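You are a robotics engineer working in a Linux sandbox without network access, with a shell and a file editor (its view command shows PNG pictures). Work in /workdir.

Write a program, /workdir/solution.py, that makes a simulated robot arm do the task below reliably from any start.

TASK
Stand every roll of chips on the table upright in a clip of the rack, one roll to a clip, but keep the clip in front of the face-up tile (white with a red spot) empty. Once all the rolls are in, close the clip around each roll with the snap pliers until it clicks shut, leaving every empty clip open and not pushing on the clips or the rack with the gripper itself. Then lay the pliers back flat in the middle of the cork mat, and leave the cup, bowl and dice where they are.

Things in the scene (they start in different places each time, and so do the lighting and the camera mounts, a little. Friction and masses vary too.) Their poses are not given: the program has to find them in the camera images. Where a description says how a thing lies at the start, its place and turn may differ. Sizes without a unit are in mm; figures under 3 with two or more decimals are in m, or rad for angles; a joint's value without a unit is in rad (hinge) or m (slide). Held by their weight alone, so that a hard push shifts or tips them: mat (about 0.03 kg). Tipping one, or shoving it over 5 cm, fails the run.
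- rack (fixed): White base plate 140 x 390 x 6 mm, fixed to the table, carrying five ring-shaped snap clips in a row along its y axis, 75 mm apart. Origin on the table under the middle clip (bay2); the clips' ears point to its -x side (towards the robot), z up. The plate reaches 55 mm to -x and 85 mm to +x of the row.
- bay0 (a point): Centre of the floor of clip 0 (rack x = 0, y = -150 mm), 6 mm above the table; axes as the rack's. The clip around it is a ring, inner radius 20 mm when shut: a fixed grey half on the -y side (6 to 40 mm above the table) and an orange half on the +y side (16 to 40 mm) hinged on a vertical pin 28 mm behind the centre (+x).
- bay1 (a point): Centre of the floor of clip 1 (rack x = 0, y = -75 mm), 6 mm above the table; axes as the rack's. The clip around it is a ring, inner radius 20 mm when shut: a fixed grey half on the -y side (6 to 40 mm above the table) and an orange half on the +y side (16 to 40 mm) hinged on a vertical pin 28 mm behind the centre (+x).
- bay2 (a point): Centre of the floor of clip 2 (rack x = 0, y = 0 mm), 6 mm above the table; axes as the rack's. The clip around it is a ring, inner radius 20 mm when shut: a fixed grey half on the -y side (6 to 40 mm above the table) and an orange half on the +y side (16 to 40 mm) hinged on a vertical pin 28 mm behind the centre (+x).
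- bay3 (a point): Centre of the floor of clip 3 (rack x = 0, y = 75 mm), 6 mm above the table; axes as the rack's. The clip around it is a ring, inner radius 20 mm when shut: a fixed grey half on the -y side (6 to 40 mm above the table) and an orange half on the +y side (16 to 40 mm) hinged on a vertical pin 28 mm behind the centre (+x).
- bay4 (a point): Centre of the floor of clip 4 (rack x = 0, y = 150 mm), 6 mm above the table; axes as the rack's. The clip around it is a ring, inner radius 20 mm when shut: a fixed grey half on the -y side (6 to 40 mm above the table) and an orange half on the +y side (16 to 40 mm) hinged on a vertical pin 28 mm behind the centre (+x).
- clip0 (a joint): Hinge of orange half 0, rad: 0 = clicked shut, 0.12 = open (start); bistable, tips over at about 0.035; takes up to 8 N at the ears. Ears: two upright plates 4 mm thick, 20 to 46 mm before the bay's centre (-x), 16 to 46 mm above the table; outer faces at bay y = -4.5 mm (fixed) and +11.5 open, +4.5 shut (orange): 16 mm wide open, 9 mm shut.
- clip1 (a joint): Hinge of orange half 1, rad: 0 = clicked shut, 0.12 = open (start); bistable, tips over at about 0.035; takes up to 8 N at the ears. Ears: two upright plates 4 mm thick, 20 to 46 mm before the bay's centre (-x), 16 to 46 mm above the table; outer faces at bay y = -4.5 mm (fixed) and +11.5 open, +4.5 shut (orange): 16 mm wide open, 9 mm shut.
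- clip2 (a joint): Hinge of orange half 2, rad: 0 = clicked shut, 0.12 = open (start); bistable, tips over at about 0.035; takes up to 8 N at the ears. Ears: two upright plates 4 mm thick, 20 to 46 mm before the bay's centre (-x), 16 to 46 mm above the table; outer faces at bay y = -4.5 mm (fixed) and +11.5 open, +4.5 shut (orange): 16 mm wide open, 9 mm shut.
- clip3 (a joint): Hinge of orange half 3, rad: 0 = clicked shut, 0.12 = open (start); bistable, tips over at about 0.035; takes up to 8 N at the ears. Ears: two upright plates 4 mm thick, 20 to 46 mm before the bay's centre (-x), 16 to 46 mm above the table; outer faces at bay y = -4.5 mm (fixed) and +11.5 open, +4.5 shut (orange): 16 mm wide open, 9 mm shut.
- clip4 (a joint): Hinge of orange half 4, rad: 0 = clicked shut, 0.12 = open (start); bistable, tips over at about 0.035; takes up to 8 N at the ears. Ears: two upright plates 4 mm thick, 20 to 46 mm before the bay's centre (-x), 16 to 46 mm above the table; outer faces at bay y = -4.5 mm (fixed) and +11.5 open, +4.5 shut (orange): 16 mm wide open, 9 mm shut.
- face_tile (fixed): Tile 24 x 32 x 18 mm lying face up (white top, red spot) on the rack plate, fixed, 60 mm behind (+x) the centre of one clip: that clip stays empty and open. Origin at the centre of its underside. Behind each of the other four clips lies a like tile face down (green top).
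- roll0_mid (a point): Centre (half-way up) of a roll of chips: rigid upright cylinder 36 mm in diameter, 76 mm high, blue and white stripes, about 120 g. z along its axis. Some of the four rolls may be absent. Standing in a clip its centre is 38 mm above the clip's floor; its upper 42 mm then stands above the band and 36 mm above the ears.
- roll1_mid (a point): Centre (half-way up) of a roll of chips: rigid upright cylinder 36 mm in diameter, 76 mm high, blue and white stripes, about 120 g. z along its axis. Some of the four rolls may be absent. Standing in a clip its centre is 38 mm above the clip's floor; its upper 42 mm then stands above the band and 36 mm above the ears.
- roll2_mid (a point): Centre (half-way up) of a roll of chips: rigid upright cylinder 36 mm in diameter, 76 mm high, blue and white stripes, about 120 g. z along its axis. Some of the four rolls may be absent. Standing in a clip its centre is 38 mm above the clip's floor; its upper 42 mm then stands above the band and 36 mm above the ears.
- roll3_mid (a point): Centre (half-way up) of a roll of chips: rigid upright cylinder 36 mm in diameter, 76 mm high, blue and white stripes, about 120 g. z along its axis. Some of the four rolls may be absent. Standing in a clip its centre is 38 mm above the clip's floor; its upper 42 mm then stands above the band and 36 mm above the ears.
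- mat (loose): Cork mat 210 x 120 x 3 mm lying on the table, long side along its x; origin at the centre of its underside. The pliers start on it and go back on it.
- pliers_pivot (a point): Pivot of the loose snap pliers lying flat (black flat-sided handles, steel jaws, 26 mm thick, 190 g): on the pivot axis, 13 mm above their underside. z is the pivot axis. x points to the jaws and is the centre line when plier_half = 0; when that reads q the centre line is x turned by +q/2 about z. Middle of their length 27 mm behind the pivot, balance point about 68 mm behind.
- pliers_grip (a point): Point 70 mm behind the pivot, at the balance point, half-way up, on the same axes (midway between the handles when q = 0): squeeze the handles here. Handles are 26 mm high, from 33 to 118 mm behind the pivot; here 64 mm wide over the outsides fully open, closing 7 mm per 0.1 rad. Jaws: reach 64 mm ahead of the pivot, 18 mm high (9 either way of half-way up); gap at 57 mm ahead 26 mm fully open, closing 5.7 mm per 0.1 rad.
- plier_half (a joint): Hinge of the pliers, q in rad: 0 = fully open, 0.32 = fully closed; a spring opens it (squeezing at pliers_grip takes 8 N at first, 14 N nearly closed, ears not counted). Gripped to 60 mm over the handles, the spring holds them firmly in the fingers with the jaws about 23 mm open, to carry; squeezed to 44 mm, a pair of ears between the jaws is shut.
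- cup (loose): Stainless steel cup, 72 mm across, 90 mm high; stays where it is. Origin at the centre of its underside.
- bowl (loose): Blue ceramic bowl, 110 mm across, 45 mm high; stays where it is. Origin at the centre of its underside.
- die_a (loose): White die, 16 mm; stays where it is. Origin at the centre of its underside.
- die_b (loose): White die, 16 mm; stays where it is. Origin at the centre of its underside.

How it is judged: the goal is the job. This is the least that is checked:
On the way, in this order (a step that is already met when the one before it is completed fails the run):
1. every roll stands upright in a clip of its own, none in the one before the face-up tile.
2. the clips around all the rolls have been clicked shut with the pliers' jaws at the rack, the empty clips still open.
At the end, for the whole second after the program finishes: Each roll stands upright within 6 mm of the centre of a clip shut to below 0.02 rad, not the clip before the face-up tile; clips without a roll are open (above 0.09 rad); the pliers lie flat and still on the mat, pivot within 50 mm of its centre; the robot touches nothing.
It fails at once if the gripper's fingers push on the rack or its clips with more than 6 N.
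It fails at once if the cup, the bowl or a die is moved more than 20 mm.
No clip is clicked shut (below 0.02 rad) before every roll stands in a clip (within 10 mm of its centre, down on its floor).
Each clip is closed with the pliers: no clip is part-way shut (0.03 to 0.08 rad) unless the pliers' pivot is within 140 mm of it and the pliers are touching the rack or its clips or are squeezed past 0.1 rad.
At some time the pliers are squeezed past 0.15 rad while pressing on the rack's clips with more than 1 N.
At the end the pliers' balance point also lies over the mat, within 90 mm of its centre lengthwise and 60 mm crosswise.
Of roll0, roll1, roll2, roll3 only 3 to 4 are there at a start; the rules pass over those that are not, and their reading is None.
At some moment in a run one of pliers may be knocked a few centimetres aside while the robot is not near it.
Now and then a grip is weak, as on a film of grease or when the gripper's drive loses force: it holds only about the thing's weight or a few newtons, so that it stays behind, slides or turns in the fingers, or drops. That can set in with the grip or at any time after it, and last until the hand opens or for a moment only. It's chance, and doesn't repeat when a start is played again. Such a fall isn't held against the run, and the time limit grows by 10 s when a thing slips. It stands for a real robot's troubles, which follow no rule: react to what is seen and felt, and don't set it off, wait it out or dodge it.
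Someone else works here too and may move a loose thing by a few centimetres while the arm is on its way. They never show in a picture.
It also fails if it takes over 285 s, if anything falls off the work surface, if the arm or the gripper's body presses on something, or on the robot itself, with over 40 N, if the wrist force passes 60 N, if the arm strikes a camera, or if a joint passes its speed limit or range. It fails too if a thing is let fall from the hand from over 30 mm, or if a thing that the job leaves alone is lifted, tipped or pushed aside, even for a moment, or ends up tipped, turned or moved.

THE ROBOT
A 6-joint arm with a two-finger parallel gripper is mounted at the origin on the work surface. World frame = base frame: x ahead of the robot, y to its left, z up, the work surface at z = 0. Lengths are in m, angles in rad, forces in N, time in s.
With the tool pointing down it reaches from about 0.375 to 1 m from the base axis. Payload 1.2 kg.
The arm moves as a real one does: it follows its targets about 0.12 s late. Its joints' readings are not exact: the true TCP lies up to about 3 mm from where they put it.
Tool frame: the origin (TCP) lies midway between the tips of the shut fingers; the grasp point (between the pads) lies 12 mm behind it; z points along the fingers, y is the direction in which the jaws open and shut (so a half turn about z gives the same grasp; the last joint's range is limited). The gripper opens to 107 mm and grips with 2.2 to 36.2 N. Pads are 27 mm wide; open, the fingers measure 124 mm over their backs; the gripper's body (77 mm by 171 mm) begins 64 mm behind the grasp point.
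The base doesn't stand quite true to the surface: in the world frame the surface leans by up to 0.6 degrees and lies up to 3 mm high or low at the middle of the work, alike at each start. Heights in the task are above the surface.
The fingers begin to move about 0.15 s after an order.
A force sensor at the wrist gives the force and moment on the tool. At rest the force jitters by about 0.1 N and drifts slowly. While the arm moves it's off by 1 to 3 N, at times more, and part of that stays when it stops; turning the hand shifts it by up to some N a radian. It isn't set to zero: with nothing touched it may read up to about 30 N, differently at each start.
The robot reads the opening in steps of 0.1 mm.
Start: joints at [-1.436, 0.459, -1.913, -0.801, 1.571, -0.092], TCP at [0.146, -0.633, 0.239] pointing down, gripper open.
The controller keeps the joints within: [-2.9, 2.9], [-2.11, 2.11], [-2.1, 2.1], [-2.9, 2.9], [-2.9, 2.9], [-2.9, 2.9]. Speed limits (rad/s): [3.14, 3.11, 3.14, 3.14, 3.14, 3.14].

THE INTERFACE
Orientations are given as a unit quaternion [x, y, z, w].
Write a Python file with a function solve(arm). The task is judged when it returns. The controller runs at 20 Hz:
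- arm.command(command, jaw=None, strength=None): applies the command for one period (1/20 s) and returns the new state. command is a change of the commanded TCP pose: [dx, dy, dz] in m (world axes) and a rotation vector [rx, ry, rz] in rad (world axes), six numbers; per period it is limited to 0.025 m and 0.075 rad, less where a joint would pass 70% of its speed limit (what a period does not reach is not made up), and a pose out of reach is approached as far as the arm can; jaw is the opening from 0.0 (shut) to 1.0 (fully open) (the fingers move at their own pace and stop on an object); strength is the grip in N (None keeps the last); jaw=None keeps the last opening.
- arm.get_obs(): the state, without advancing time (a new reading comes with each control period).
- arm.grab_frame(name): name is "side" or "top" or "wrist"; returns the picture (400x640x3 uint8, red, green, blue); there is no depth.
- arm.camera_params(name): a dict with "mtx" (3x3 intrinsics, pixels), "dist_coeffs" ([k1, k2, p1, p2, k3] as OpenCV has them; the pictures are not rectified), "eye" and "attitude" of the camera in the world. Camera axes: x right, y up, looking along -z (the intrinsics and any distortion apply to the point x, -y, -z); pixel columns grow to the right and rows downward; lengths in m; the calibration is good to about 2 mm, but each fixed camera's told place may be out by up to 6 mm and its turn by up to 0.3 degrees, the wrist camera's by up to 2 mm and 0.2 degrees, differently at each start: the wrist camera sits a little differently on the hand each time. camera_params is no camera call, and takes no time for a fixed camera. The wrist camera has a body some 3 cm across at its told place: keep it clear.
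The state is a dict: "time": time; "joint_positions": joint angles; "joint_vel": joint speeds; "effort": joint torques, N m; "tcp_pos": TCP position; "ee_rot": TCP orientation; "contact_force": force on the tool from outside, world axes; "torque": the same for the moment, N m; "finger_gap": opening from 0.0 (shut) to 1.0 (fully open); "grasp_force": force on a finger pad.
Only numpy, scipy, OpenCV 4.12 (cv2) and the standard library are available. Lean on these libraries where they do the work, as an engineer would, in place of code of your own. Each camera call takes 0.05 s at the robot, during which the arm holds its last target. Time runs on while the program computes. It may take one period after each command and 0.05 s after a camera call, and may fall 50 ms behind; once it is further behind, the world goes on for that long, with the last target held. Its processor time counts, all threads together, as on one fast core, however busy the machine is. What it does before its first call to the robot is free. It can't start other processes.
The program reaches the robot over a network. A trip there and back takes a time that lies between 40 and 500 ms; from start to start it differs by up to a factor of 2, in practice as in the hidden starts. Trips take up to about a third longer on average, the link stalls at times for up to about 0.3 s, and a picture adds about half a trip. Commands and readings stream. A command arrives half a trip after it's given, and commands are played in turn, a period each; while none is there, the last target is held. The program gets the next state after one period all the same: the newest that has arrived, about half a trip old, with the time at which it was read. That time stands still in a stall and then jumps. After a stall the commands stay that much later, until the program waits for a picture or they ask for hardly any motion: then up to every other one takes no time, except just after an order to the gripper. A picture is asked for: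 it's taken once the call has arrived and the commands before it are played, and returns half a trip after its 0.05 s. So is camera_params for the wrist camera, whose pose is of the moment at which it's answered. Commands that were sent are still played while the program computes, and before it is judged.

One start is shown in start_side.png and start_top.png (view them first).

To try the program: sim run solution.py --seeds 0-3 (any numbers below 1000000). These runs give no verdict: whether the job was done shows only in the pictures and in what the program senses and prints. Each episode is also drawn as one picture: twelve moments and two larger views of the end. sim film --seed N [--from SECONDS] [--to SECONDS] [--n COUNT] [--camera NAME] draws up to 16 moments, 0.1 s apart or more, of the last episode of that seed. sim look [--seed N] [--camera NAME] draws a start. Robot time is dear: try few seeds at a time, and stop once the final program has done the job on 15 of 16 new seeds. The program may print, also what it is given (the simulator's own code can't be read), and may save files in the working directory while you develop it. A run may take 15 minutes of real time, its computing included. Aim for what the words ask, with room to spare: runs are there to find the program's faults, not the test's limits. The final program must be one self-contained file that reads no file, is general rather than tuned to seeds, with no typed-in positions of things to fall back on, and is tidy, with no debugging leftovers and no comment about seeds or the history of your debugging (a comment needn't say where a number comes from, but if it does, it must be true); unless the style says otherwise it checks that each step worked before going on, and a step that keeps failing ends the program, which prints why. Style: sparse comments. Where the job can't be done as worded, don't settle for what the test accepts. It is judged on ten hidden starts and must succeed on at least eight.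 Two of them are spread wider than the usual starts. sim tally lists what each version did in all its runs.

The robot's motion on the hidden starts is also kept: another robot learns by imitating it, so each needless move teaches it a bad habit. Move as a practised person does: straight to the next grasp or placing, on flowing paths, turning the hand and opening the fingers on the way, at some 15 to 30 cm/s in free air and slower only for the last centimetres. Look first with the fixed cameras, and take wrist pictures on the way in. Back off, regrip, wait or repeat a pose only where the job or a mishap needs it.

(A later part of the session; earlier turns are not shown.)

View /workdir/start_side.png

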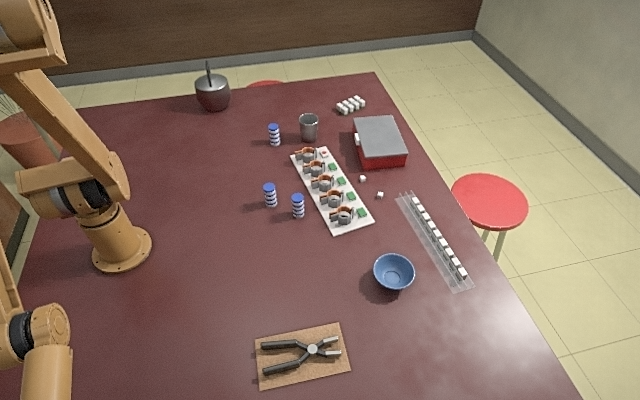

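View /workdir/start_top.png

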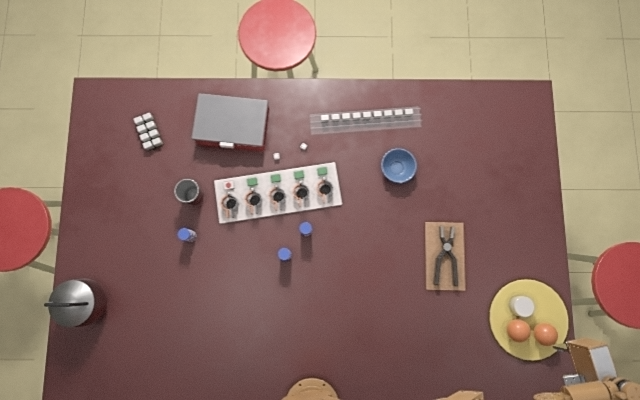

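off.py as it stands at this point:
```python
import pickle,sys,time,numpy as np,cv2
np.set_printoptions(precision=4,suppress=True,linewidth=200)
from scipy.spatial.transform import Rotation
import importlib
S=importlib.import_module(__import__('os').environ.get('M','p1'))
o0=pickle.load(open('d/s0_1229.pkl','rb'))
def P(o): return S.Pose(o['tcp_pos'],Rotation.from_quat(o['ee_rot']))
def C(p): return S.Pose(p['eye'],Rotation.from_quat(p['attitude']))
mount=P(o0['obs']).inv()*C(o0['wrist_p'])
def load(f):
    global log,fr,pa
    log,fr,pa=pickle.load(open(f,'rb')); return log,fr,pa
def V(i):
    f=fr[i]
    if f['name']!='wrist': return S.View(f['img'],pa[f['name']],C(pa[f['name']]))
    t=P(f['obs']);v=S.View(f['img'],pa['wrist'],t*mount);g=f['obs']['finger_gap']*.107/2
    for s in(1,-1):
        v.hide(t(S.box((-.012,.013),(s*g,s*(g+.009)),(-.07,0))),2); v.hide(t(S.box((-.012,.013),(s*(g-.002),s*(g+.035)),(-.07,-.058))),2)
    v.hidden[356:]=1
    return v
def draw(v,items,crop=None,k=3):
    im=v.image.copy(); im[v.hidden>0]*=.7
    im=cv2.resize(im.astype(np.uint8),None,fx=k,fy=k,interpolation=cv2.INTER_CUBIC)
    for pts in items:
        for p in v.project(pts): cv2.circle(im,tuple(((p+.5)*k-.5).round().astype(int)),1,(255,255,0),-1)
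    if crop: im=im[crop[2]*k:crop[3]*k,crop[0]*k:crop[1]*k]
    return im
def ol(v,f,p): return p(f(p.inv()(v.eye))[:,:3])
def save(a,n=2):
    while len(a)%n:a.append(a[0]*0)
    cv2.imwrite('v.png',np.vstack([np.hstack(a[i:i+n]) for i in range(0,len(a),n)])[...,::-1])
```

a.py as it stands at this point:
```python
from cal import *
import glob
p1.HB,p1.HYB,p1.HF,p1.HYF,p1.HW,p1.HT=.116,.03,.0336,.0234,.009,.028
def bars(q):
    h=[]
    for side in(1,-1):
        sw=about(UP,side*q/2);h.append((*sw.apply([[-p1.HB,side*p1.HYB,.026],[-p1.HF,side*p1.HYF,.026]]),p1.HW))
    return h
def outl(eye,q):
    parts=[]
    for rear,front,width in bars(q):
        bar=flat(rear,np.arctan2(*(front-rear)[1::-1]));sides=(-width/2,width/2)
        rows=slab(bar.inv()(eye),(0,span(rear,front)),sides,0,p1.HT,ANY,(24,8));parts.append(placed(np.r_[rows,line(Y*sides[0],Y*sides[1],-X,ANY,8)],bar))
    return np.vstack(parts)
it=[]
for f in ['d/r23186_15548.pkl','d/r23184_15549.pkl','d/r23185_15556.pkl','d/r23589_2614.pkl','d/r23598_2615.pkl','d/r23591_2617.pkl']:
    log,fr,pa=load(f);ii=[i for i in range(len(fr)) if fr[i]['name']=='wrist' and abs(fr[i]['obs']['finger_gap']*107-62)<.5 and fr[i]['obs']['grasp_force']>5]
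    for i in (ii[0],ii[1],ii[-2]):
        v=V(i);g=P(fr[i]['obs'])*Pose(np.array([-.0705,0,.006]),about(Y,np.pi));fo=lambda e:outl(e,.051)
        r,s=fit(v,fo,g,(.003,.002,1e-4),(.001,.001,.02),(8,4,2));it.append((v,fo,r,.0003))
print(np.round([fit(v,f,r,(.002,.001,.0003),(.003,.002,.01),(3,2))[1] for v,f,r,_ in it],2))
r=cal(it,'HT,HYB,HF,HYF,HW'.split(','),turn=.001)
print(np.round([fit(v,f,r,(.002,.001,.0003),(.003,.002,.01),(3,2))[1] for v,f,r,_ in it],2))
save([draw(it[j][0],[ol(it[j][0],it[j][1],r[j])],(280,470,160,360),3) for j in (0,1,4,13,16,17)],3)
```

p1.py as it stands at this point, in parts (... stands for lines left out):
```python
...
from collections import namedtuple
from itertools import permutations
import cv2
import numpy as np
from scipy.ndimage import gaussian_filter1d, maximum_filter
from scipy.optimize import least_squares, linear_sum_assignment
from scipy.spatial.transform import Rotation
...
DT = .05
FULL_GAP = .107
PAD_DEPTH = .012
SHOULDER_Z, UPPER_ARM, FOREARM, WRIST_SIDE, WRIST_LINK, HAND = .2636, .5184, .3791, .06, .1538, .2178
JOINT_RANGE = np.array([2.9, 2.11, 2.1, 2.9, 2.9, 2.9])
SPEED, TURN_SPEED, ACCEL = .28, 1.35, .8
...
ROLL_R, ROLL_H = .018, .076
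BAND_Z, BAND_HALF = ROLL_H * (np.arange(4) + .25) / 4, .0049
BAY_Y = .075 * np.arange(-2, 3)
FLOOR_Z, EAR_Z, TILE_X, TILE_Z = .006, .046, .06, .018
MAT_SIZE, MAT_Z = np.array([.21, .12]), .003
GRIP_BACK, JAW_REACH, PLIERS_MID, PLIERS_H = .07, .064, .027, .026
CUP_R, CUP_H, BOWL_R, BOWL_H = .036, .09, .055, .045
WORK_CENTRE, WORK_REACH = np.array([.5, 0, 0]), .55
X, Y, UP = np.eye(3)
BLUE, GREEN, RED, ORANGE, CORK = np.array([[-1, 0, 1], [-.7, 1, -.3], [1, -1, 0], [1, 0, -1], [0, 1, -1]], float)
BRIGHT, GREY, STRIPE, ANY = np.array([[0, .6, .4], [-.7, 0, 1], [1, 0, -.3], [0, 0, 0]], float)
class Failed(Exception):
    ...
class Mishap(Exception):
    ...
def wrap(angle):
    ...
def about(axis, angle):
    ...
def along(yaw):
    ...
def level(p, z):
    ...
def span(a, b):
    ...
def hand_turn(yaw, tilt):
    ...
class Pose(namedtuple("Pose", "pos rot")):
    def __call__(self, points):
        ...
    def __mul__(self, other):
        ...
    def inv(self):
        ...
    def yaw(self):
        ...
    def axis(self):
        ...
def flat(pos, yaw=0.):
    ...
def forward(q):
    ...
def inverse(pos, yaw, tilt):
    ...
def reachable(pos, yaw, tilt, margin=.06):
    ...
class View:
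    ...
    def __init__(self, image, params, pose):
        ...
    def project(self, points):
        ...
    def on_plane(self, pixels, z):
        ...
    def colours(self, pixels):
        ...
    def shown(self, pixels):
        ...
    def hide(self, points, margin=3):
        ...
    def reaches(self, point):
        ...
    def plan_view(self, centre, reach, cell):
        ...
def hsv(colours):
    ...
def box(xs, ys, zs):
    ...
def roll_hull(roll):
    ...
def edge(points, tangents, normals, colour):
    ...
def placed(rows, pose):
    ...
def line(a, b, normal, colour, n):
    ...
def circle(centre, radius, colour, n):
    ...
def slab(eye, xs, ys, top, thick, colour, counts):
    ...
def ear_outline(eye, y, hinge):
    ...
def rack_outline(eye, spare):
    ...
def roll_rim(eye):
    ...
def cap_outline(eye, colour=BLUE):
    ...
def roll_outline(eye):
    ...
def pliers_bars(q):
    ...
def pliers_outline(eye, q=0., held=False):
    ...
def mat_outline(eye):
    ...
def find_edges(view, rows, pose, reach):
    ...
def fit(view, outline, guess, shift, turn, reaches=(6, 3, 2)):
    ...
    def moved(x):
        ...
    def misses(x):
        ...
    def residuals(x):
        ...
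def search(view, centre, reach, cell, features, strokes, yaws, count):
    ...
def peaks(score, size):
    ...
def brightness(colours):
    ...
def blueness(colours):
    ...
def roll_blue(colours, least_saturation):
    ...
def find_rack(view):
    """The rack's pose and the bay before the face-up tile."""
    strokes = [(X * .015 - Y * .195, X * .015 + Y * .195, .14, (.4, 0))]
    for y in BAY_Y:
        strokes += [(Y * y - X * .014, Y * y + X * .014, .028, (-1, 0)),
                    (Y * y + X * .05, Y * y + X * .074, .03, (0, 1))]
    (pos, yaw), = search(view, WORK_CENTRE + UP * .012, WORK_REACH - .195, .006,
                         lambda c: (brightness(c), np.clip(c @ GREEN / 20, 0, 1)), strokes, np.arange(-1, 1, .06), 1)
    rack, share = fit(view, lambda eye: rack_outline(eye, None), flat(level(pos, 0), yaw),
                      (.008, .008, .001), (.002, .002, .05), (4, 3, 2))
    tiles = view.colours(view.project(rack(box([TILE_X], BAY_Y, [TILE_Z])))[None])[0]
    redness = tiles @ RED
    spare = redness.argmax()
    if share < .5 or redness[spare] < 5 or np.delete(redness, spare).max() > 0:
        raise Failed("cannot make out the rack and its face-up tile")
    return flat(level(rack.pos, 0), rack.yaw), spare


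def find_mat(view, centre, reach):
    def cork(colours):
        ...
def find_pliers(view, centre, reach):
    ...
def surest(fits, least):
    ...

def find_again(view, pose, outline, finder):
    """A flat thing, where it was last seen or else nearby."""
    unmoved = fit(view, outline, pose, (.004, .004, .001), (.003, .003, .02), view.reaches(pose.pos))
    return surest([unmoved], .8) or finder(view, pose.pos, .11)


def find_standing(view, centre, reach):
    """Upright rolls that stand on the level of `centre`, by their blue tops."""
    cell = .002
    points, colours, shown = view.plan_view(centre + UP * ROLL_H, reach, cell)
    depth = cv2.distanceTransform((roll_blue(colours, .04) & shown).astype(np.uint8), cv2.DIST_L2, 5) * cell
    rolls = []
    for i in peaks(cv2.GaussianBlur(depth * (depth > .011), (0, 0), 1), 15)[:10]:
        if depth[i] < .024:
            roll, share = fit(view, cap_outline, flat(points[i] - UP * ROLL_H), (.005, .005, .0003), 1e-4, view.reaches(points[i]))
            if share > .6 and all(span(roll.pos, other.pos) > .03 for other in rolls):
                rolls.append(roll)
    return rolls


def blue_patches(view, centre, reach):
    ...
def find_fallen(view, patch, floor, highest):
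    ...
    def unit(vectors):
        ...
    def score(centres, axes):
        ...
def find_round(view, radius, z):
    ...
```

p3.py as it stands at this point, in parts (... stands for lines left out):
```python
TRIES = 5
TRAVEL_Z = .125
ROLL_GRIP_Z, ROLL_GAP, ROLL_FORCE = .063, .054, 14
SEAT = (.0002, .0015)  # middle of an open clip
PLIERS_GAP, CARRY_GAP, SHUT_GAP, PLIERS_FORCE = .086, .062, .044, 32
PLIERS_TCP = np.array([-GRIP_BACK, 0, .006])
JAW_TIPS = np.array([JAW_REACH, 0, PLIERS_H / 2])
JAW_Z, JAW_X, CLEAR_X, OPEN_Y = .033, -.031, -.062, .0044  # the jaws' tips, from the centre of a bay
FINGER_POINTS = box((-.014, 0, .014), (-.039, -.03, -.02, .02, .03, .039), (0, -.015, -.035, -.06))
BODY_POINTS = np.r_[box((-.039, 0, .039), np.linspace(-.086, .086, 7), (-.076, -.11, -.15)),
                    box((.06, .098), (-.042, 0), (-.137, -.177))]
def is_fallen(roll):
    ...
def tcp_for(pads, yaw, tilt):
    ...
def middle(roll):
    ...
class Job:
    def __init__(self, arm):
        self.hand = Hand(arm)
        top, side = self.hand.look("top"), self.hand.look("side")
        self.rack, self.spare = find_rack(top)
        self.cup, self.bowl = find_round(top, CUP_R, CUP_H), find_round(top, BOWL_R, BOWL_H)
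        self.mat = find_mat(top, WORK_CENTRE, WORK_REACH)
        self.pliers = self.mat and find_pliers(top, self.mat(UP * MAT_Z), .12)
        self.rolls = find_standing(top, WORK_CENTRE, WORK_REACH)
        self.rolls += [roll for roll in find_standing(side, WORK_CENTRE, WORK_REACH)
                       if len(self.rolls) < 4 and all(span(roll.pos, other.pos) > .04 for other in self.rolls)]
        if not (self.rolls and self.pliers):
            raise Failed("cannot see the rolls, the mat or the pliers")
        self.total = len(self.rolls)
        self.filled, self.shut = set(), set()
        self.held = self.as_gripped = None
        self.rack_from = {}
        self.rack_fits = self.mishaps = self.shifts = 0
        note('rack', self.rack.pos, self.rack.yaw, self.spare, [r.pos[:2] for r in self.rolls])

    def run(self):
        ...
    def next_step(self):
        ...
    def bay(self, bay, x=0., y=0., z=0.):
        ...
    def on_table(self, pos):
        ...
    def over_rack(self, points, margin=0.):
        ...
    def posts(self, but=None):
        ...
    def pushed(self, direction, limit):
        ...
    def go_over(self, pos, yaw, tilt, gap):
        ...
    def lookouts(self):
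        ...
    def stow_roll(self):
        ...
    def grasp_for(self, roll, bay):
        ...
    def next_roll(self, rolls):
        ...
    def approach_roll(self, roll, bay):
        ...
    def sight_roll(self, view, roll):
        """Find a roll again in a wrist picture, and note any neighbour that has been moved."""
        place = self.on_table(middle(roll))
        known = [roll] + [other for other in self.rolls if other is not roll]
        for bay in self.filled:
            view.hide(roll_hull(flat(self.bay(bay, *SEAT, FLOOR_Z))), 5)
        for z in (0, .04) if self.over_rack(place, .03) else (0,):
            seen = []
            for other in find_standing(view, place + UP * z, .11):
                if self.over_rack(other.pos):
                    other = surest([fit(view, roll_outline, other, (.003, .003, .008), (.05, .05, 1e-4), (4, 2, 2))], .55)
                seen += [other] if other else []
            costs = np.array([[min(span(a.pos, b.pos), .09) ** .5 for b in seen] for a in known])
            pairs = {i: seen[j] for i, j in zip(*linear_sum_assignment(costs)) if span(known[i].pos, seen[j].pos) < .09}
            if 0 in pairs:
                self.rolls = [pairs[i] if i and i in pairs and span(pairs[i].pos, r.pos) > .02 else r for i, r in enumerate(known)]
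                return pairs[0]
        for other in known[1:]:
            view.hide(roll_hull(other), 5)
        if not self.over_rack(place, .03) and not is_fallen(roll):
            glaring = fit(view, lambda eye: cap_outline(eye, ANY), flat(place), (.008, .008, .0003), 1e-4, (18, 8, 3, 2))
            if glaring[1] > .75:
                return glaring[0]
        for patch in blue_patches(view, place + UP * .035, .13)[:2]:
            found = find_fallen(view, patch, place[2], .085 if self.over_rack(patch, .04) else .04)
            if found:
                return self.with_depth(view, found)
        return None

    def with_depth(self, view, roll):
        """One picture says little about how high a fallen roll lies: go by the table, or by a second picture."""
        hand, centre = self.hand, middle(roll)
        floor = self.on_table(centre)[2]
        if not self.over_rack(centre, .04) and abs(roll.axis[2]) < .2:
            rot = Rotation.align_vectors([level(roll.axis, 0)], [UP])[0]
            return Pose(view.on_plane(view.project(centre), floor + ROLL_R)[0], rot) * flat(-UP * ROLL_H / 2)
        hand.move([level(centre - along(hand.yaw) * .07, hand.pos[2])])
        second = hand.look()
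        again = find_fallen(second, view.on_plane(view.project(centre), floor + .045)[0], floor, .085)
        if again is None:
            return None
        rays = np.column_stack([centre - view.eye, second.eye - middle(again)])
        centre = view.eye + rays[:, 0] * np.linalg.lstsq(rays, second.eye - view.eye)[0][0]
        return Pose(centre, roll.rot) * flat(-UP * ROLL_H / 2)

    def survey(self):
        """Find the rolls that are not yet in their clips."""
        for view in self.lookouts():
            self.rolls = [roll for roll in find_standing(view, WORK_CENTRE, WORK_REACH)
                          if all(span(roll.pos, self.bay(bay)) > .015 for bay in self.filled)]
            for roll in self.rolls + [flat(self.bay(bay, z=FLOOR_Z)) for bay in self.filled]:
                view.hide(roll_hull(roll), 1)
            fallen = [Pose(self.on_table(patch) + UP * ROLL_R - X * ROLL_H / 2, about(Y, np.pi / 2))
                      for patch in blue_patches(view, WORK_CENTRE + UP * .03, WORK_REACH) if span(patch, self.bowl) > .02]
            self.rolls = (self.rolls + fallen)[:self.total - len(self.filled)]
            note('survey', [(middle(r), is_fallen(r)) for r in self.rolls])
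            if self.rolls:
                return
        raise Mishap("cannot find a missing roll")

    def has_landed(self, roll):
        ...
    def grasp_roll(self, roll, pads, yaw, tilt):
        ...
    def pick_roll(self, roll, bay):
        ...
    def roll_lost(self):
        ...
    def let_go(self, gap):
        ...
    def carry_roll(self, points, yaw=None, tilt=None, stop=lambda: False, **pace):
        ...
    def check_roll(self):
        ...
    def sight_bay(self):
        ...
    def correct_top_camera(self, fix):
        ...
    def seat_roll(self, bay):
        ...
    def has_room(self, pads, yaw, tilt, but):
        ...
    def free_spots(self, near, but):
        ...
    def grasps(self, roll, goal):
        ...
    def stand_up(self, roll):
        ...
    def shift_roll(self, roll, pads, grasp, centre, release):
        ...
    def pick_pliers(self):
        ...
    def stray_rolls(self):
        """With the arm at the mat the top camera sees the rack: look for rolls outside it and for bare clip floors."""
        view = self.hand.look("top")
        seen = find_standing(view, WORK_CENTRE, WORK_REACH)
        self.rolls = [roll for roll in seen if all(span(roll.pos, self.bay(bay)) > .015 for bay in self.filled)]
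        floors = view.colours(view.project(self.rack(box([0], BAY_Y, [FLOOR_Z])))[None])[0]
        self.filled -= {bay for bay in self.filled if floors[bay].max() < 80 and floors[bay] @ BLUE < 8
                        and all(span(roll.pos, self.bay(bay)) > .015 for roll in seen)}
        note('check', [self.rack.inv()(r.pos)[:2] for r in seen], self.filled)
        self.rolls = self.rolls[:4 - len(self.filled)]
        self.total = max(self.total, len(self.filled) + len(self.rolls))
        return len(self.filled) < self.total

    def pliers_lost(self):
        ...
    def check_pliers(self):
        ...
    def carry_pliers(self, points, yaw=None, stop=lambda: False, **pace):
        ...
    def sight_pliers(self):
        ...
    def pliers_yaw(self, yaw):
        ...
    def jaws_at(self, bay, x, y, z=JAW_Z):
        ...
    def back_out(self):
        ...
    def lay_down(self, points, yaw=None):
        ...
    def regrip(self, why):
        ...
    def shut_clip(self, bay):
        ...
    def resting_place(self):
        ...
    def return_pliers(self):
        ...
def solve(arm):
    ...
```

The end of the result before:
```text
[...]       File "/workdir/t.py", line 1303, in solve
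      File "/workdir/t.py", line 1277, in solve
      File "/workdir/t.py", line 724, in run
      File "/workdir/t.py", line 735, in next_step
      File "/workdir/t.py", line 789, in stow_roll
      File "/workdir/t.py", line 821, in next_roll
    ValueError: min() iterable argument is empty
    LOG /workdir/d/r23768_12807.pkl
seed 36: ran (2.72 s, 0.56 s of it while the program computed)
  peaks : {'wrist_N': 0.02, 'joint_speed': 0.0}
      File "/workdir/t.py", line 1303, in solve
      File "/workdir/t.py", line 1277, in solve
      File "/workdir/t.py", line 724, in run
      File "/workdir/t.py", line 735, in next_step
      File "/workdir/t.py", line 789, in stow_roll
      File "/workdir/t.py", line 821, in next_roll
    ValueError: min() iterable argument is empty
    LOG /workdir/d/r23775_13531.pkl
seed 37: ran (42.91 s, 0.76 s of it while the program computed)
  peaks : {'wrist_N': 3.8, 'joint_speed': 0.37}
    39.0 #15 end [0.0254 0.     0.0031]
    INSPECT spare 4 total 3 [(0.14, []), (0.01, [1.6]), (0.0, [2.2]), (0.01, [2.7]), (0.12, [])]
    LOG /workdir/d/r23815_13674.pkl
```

```bash
cd /workdir; wc -l p?.py; grep -A4 'seed 34' out.txt | tail -2; cat > a.py <<'E'
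from off import *
from p1 import *
ims=[]
for f in('d/r23821_12162.pkl','d/r23768_12807.pkl','d/r23775_13531.pkl'):
  log,fr,pa=load(f)
  for i in(0,1):
    v=V(i);rs=find_standing(v,WORK_CENTRE,WORK_REACH)
    for r in rs:
        px=v.project(r(UP*.076));c=v.colours(px[None,None]);print(i,r.pos,fit(v,cap_outline,r,.001,1e-4,(2,))[1].round(2),c[0,0].round(),np.ravel(hsv(c)).round(2))
    ims.append(draw(v,[ol(v,cap_outline,r)[::6] for r in rs],k=1))
save(ims[::2]+ims[1::2],3)
E
python3 a.py
```

View /workdir/v.png

```text
  509 p1.py
  161 p2.py
  609 p3.py
 1279 total
seed 37 drawn, picture: /workdir/pics/film_50_37.png
8 run
0 [ 0.5626  0.3076 -0.    ] 1.0 [107. 121. 189.] [229.3    0.44 189.42]
0 [ 0.4394  0.2161 -0.    ] 1.0 [106. 121. 189.] [229.46   0.44 188.52]
0 [ 0.4334 -0.0717 -0.    ] 1.0 [103. 120. 193.] [229.01   0.47 193.24]
1 [0.5679 0.3188 0.    ] 1.0 [110. 131. 210.] [227.66   0.47 210.  ]
1 [ 0.4362 -0.0628 -0.    ] 1.0 [115. 141. 230.] [226.7    0.5  229.84]
1 [0.4435 0.2275 0.    ] 1.0 [111. 132. 216.] [227.63   0.49 215.67]
1 [0.4433 0.1579 0.    ] 0.87 [110. 111. 140.] [239.43   0.21 139.89]
0 [0.4738 0.0208 0.    ] 1.0 [110. 132. 207.] [226.62   0.47 206.67]
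0 [ 0.4347  0.0741 -0.    ] 1.0 [115. 139. 219.] [226.47   0.47 219.44]
0 [ 0.3753  0.2306 -0.    ] 1.0 [116. 140. 224.] [226.52   0.48 224.38]
1 [0.4705 0.016  0.    ] 0.98 [121. 148. 224.] [224.47   0.46 224.21]
1 [0.4313 0.0702 0.    ] 1.0 [124. 154. 239.] [224.39   0.48 238.62]
1 [0.3725 0.2257 0.    ] 1.0 [123. 152. 236.] [224.7    0.48 235.86]
1 [0.4301 0.0126 0.    ] 0.62 [110. 113. 139.] [235.44   0.2  138.54]
1 [ 0.3746  0.1587 -0.    ] 0.82 [ 95.  96. 126.] [237.3    0.24 125.54]
0 [ 0.4651  0.1801 -0.    ] 1.0 [109. 127. 199.] [228.16   0.45 198.88]
0 [ 0.3755  0.3319 -0.    ] 1.0 [111. 125. 189.] [229.07   0.41 189.4 ]
0 [ 0.4455 -0.0985 -0.    ] 1.0 [105. 122. 195.] [228.33   0.46 194.96]
1 [ 0.4457 -0.0894 -0.    ] 1.0 [119. 141. 219.] [226.33   0.46 218.66]
1 [0.4656 0.1927 0.    ] 1.0 [113. 136. 214.] [226.57   0.47 214.2 ]
1 [0.3754 0.3459 0.    ] 1.0 [102. 121. 194.] [227.17   0.48 194.42]
1 [ 0.3774  0.2696 -0.    ] 0.78 [129. 128. 148.] [244.71   0.14 147.8 ]
1 [0.4621 0.1258 0.    ] 0.8 [103. 101. 122.] [247.34   0.17 121.68]
```

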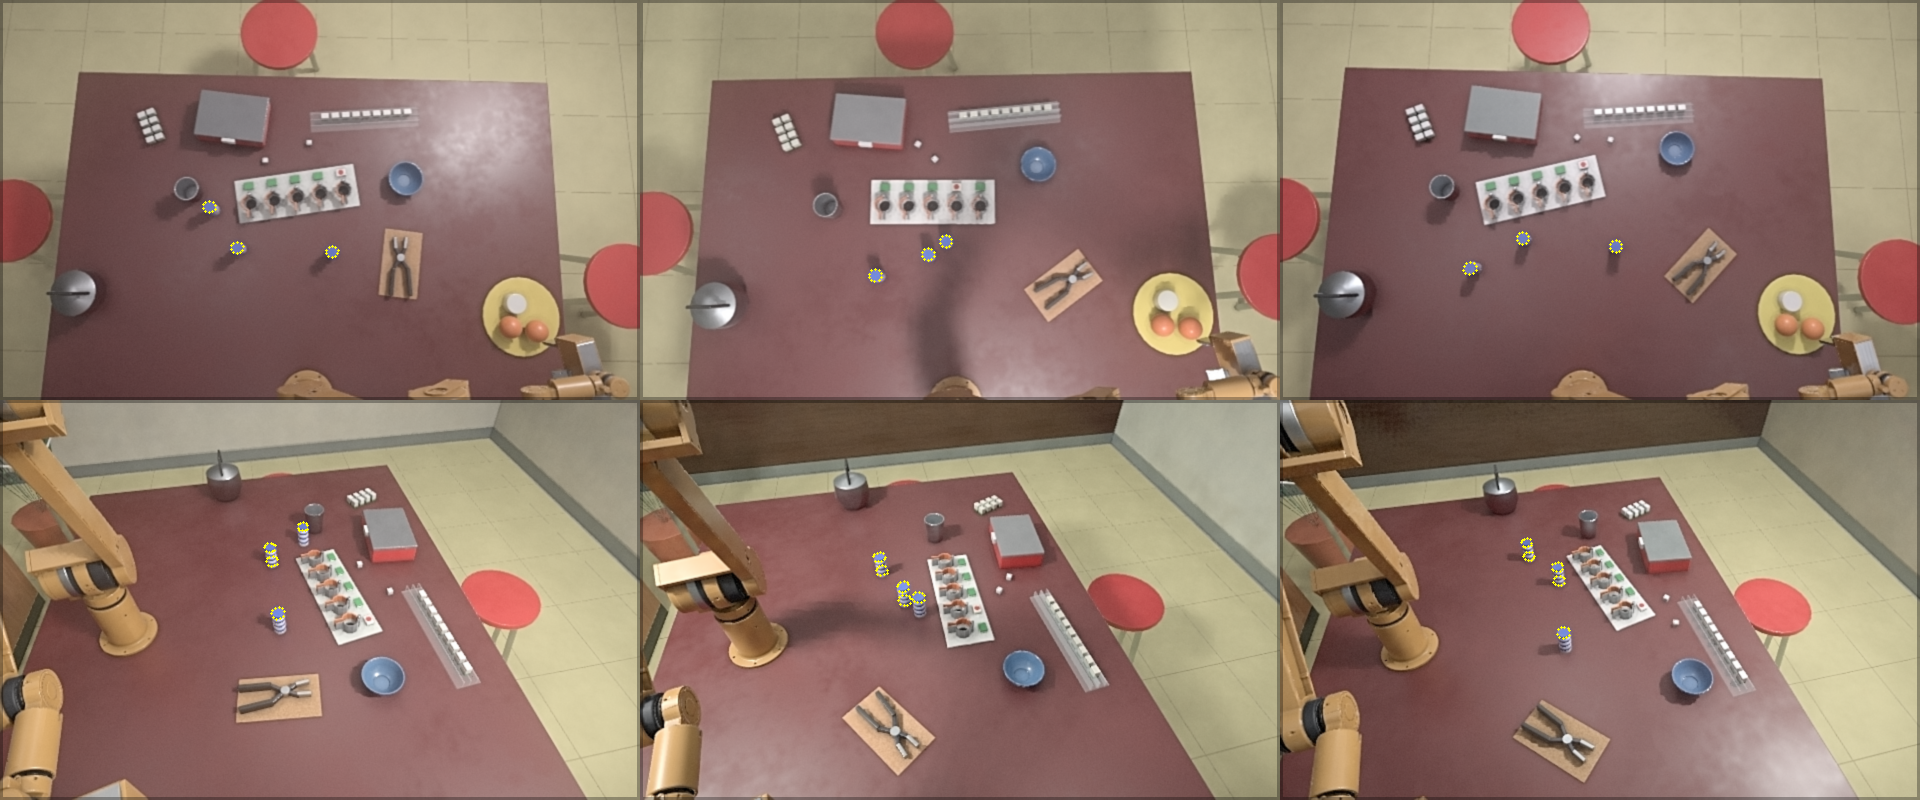

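```bash
cd /workdir; python3 - <<'E'
def rep(s,a,b):
    assert a in s,a
    return s.replace(a,b)
s=open('p1.py').read()
s=rep(s,"def find_standing(view, centre, reach):","def find_standing(view, centre, reach, least_saturation=.04):")
s=rep(s,"roll_blue(colours, .04) & shown","roll_blue(colours, least_saturation) & shown")
s=rep(s,'''"""The rack's pose and the bay before the face-up tile."""''','''"""The rack's pose and the bay before the face-up tile, or None."""''')
s=rep(s,'''        raise Failed("cannot make out the rack and its face-up tile")''','''        return None''')
open('p1.py','w').write(s)
s=open('p3.py').read()
a=s.index("        top, side = ");b=s.index("        self.total = len(self.rolls)")
s=s[:a]+'''        top, side = self.hand.look("top"), self.hand.look("side")
        rack = find_rack(top) or find_rack(side)
        self.mat = find_mat(top, WORK_CENTRE, WORK_REACH) or find_mat(side, WORK_CENTRE, WORK_REACH)
        self.pliers = self.mat and (find_pliers(top, self.mat(UP * MAT_Z), .1) or find_pliers(side, self.mat(UP * MAT_Z), .1))
        self.cup, self.bowl = find_round(top, CUP_R, CUP_H), find_round(top, BOWL_R, BOWL_H)
        self.rolls = find_standing(top, WORK_CENTRE, WORK_REACH)
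        if len(self.rolls) < 4:  # glare may hide one from above
            self.rolls += [roll for roll in find_standing(side, WORK_CENTRE, WORK_REACH, .3)
                           if all(span(roll.pos, other.pos) > .04 for other in self.rolls)]
        if not (rack and self.pliers and 0 < len(self.rolls) < 5):
            raise Failed("cannot make out the rack, the rolls, the mat or the pliers")
        self.rack, self.spare = rack
'''+s[b:]
s=s.replace("span(roll.pos, self.bay(bay)) > .015","span(roll.pos, self.bay(bay)) > .03")
open('p3.py','w').write(s)
E
mkdir -p lk; for s in $(seq 100 199); do echo $s; done | xargs -P1 -I{} sh -c 'f=$(sim look --seed {} --camera top | cut -d" " -f2); cp $f lk/t{}.png'
cat > a.py <<'E'
from off import *
from p1 import *
import glob
d=o0;bad=[];R=[]
for f in sorted(glob.glob('lk/t*.png')):
    im=cv2.imread(f)[...,::-1].copy();v=View(im,d['top_p'],Pose(np.array([.355,-.03,1.44]),C(d['top_p']).rot))
    k=find_rack(v);m=find_mat(v,WORK_CENTRE,WORK_REACH);p=m and find_pliers(v,m(UP*.003),.1);rs=find_standing(v,WORK_CENTRE,WORK_REACH)
    cup=find_round(v,CUP_R,CUP_H);bowl=find_round(v,BOWL_R,BOWL_H)
    ok=k and m and p and len(rs) in(3,4) and cup[1]>.15 and bowl[1]<-.1 and abs(wrap(p.yaw))<1.4
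    if not ok: print(f,bool(k),bool(m),p and p.yaw,len(rs),cup,bowl);bad.append(im)
    else: R.append([*k[0].pos[:2],k[0].yaw,max(span(k[0](Y*y),0) for y in BAY_Y),min(span(r.pos,0) for r in rs),max(span(r.pos,0) for r in rs),min(span(r.pos,cup) for r in rs),span(p(-X*.07),0),p.yaw,min(span(a.pos,b.pos) for a in rs for b in rs if a is not b),span(bowl,m.pos)])
print(len(R),np.min(R,0),np.max(R,0),sep='\n');R=np.array(R);print(R.argmin(0)+100,R.argmax(0)+100)
if bad: save(bad[:9],3)
for f in glob.glob('d/r23[78]*.pkl')+glob.glob('d/s*.pkl'):
    if '/s' in f: q=pickle.load(open(f,'rb'));w=View(q['side'],q['side_p'],C(q['side_p']));v=View(q['top'],q['top_p'],C(q['top_p']))
    else: load(f);v,w=V(0),V(1)
    k=find_rack(w);m=find_mat(w,WORK_CENTRE,WORK_REACH)
    print((len(find_standing(v,WORK_CENTRE,WORK_REACH)),len(find_standing(w,WORK_CENTRE,WORK_REACH,.3)),bool(k and k[1]==find_rack(v)[1]),bool(m),bool(m and find_pliers(w,m(UP*.003),.1))),end=' ')
E
python3 a.py
```

```text
lk/t107.png True True None 4 [0.637 0.437 0.09 ] [ 0.7   -0.298  0.045]
lk/t108.png True True None 3 [0.631 0.389 0.09 ] [ 0.685 -0.298  0.045]
lk/t151.png True True None 3 [0.661 0.392 0.09 ] [ 0.685 -0.28   0.045]
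lk/t152.png True True None 4 [0.652 0.353 0.09 ] [ 0.655 -0.277  0.045]
lk/t157.png True True None 4 [0.613 0.461 0.09 ] [ 0.712 -0.337  0.045]
lk/t163.png True True 3.023073388596329 4 [0.61  0.431 0.09 ] [ 0.748 -0.295  0.045]
lk/t164.png True True None 4 [0.601 0.395 0.09 ] [ 0.691 -0.355  0.045]
lk/t190.png True True None 3 [0.622 0.482 0.09 ] [ 0.703 -0.331  0.045]
lk/t192.png True True 2.588194830251333 3 [0.568 0.455 0.09 ] [ 0.655 -0.337  0.045]
lk/t197.png True True None 4 [0.607 0.413 0.09 ] [ 0.724 -0.358  0.045]
lk/t198.png True True None 4 [0.718 0.455 0.09 ] [ 0.688 -0.289  0.045]
89
[ 0.5159 -0.0785 -0.6434  0.5846  0.4127  0.4476  0.0867  0.4    -0.9848  0.0641  0.1642]
[0.6718 0.1885 0.506  0.7228 0.5349 0.6883 0.3904 0.6544 0.2584 0.2192 0.3853]
[153 186 186 146 115 160 149 128 178 120 158] [135 105 103 103 124 149 160 126 136 112 132]
(3, 3, True, True, True) (3, 0, True, True, True) (3, 3, True, True, True) (4, 4, True, True, True) (3, 3, True, True, True) (4, 0, True, True, True) (4, 4, True, True, True) (3, 3, True, True, True) (4, 4, True, True, True) (3, 3, True, True, True) (4, 4, True, True, True) (4, 4, True, True, True) (3, 3, True, True, True) (4, 0, True, True, True) (3, 3, True, True, True) (3, 0, True, True, True) (4, 4, True, True, True) (4, 4, True, True, True) (4, 1, True, True, True) (4, 1, True, True, True)
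```

View /workdir/v.png

```bash
cd /workdir; cat > a.py <<'E'
from off import *
import p1
from p1 import *
d=o0
sur=p1.surest
def dbg(f,l): print('   ',[(round(float(s),2),round(float(p.yaw),2)) for p,s in f]); return sur(f,l)
for n in (100,101,107,108,151,152,157,163,164,190,192,197,198):
    im=cv2.imread(f'lk/t{n}.png')[...,::-1].copy();v=View(im,d['top_p'],Pose(np.array([.355,-.03,1.44]),C(d['top_p']).rot))
    p1.surest=sur;m=find_mat(v,WORK_CENTRE,WORK_REACH);p1.surest=dbg;print(n,round(m.yaw,2),end='');find_pliers(v,m(UP*.003),.1)
E
python3 a.py
```

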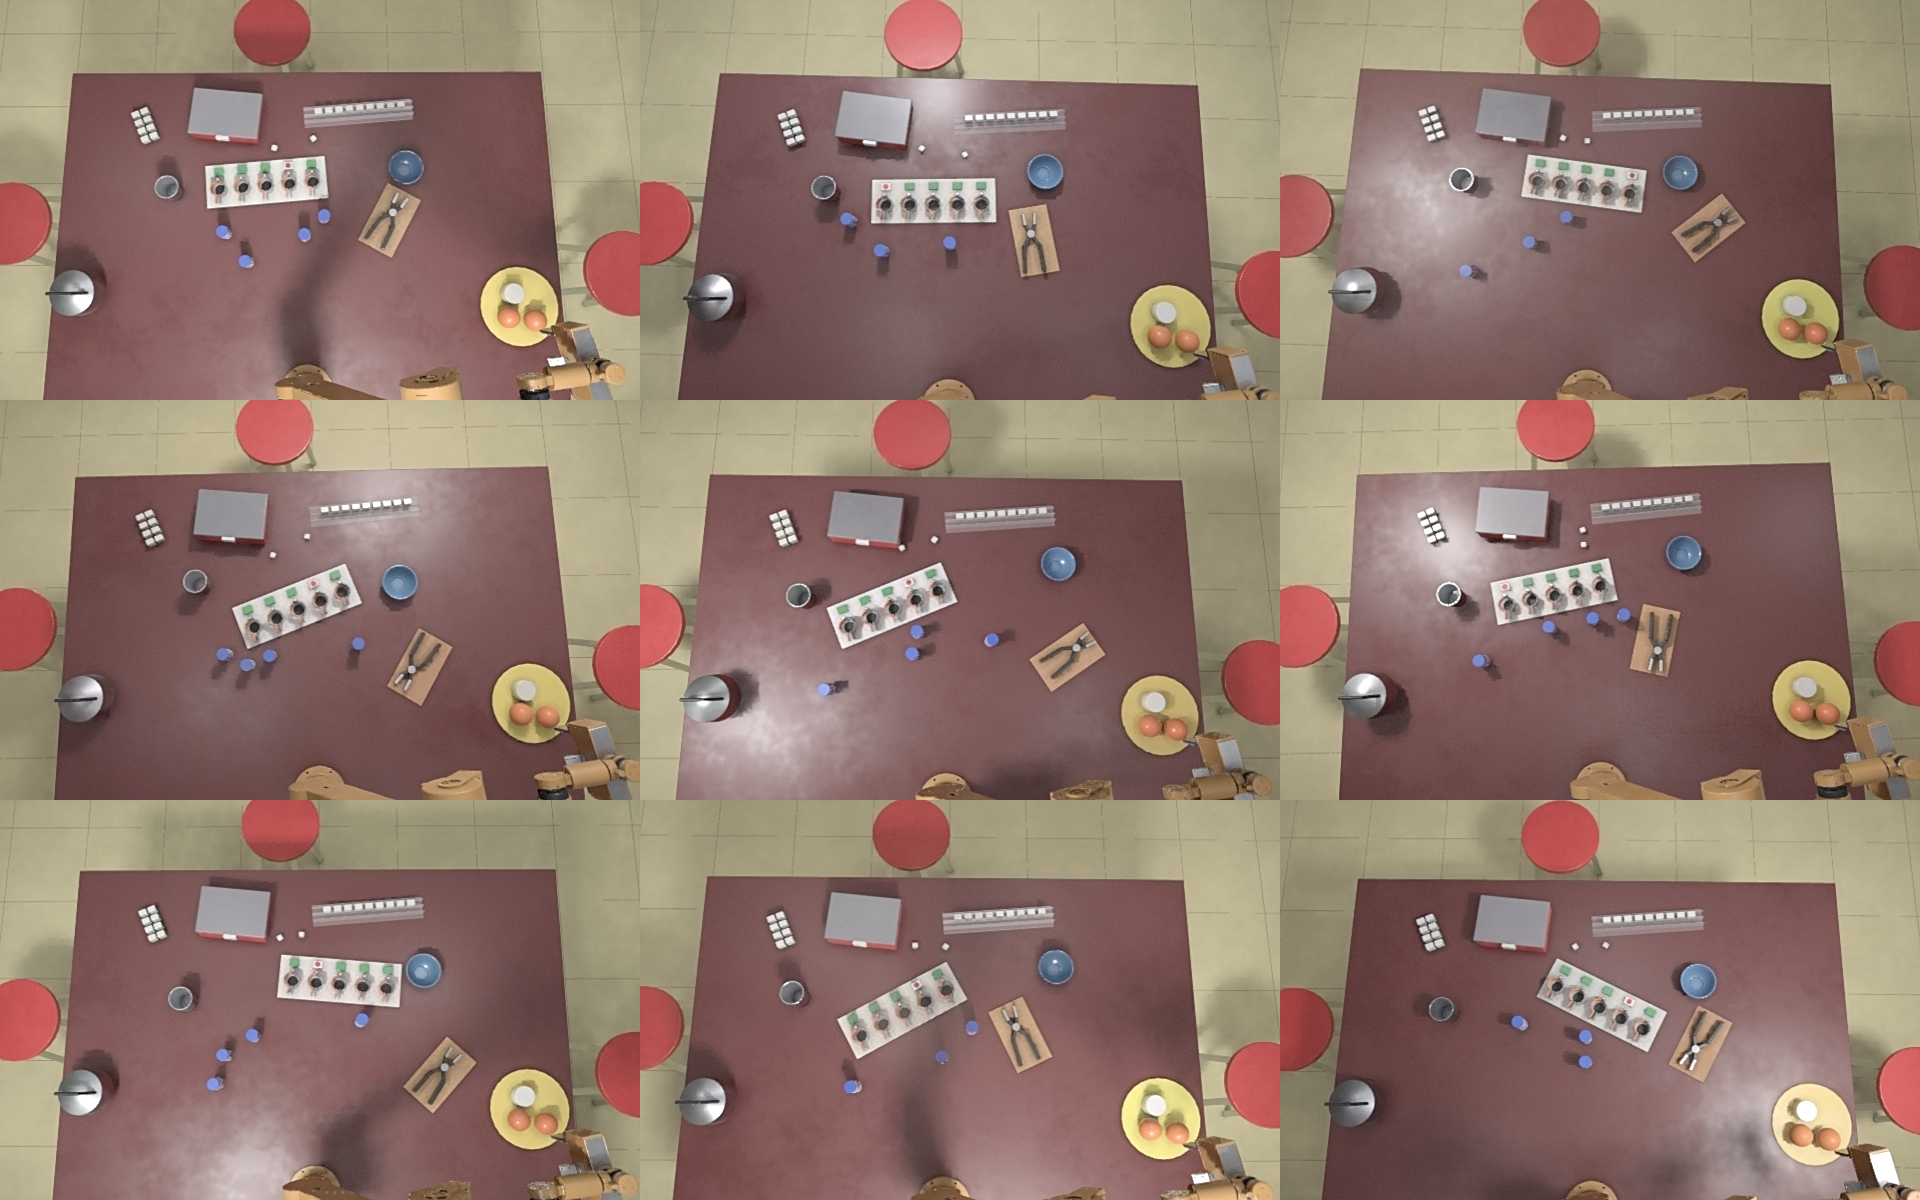

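```text
100 -0.23    [(0.85, -0.21), (0.2, -1.87)]
101 -0.4    [(0.86, -0.37), (0.43, -0.54)]
107 -0.5    [(0.48, -0.56), (0.3, 3.07)]
108 0.17    [(0.5, 0.08), (0.25, -0.03)]
151 -0.93    [(0.44, -1.0), (0.29, -0.87)]
152 -0.54    [(0.53, 2.51), (0.18, 0.13)]
157 -0.99    [(0.54, -0.96), (0.33, -1.08)]
163 -0.23    [(0.65, 3.02), (0.25, -2.8)]
164 -0.75    [(0.51, -0.66), (0.35, -0.8)]
190 0.43    [(0.5, 0.36), (0.35, 0.46)]
192 -0.5    [(0.76, 2.59), (0.22, -1.28)]
197 -0.19    [(0.53, -0.07), (0.4, -0.22)]
198 -0.07    [(0.54, -0.16), (0.28, 0.03)]
```

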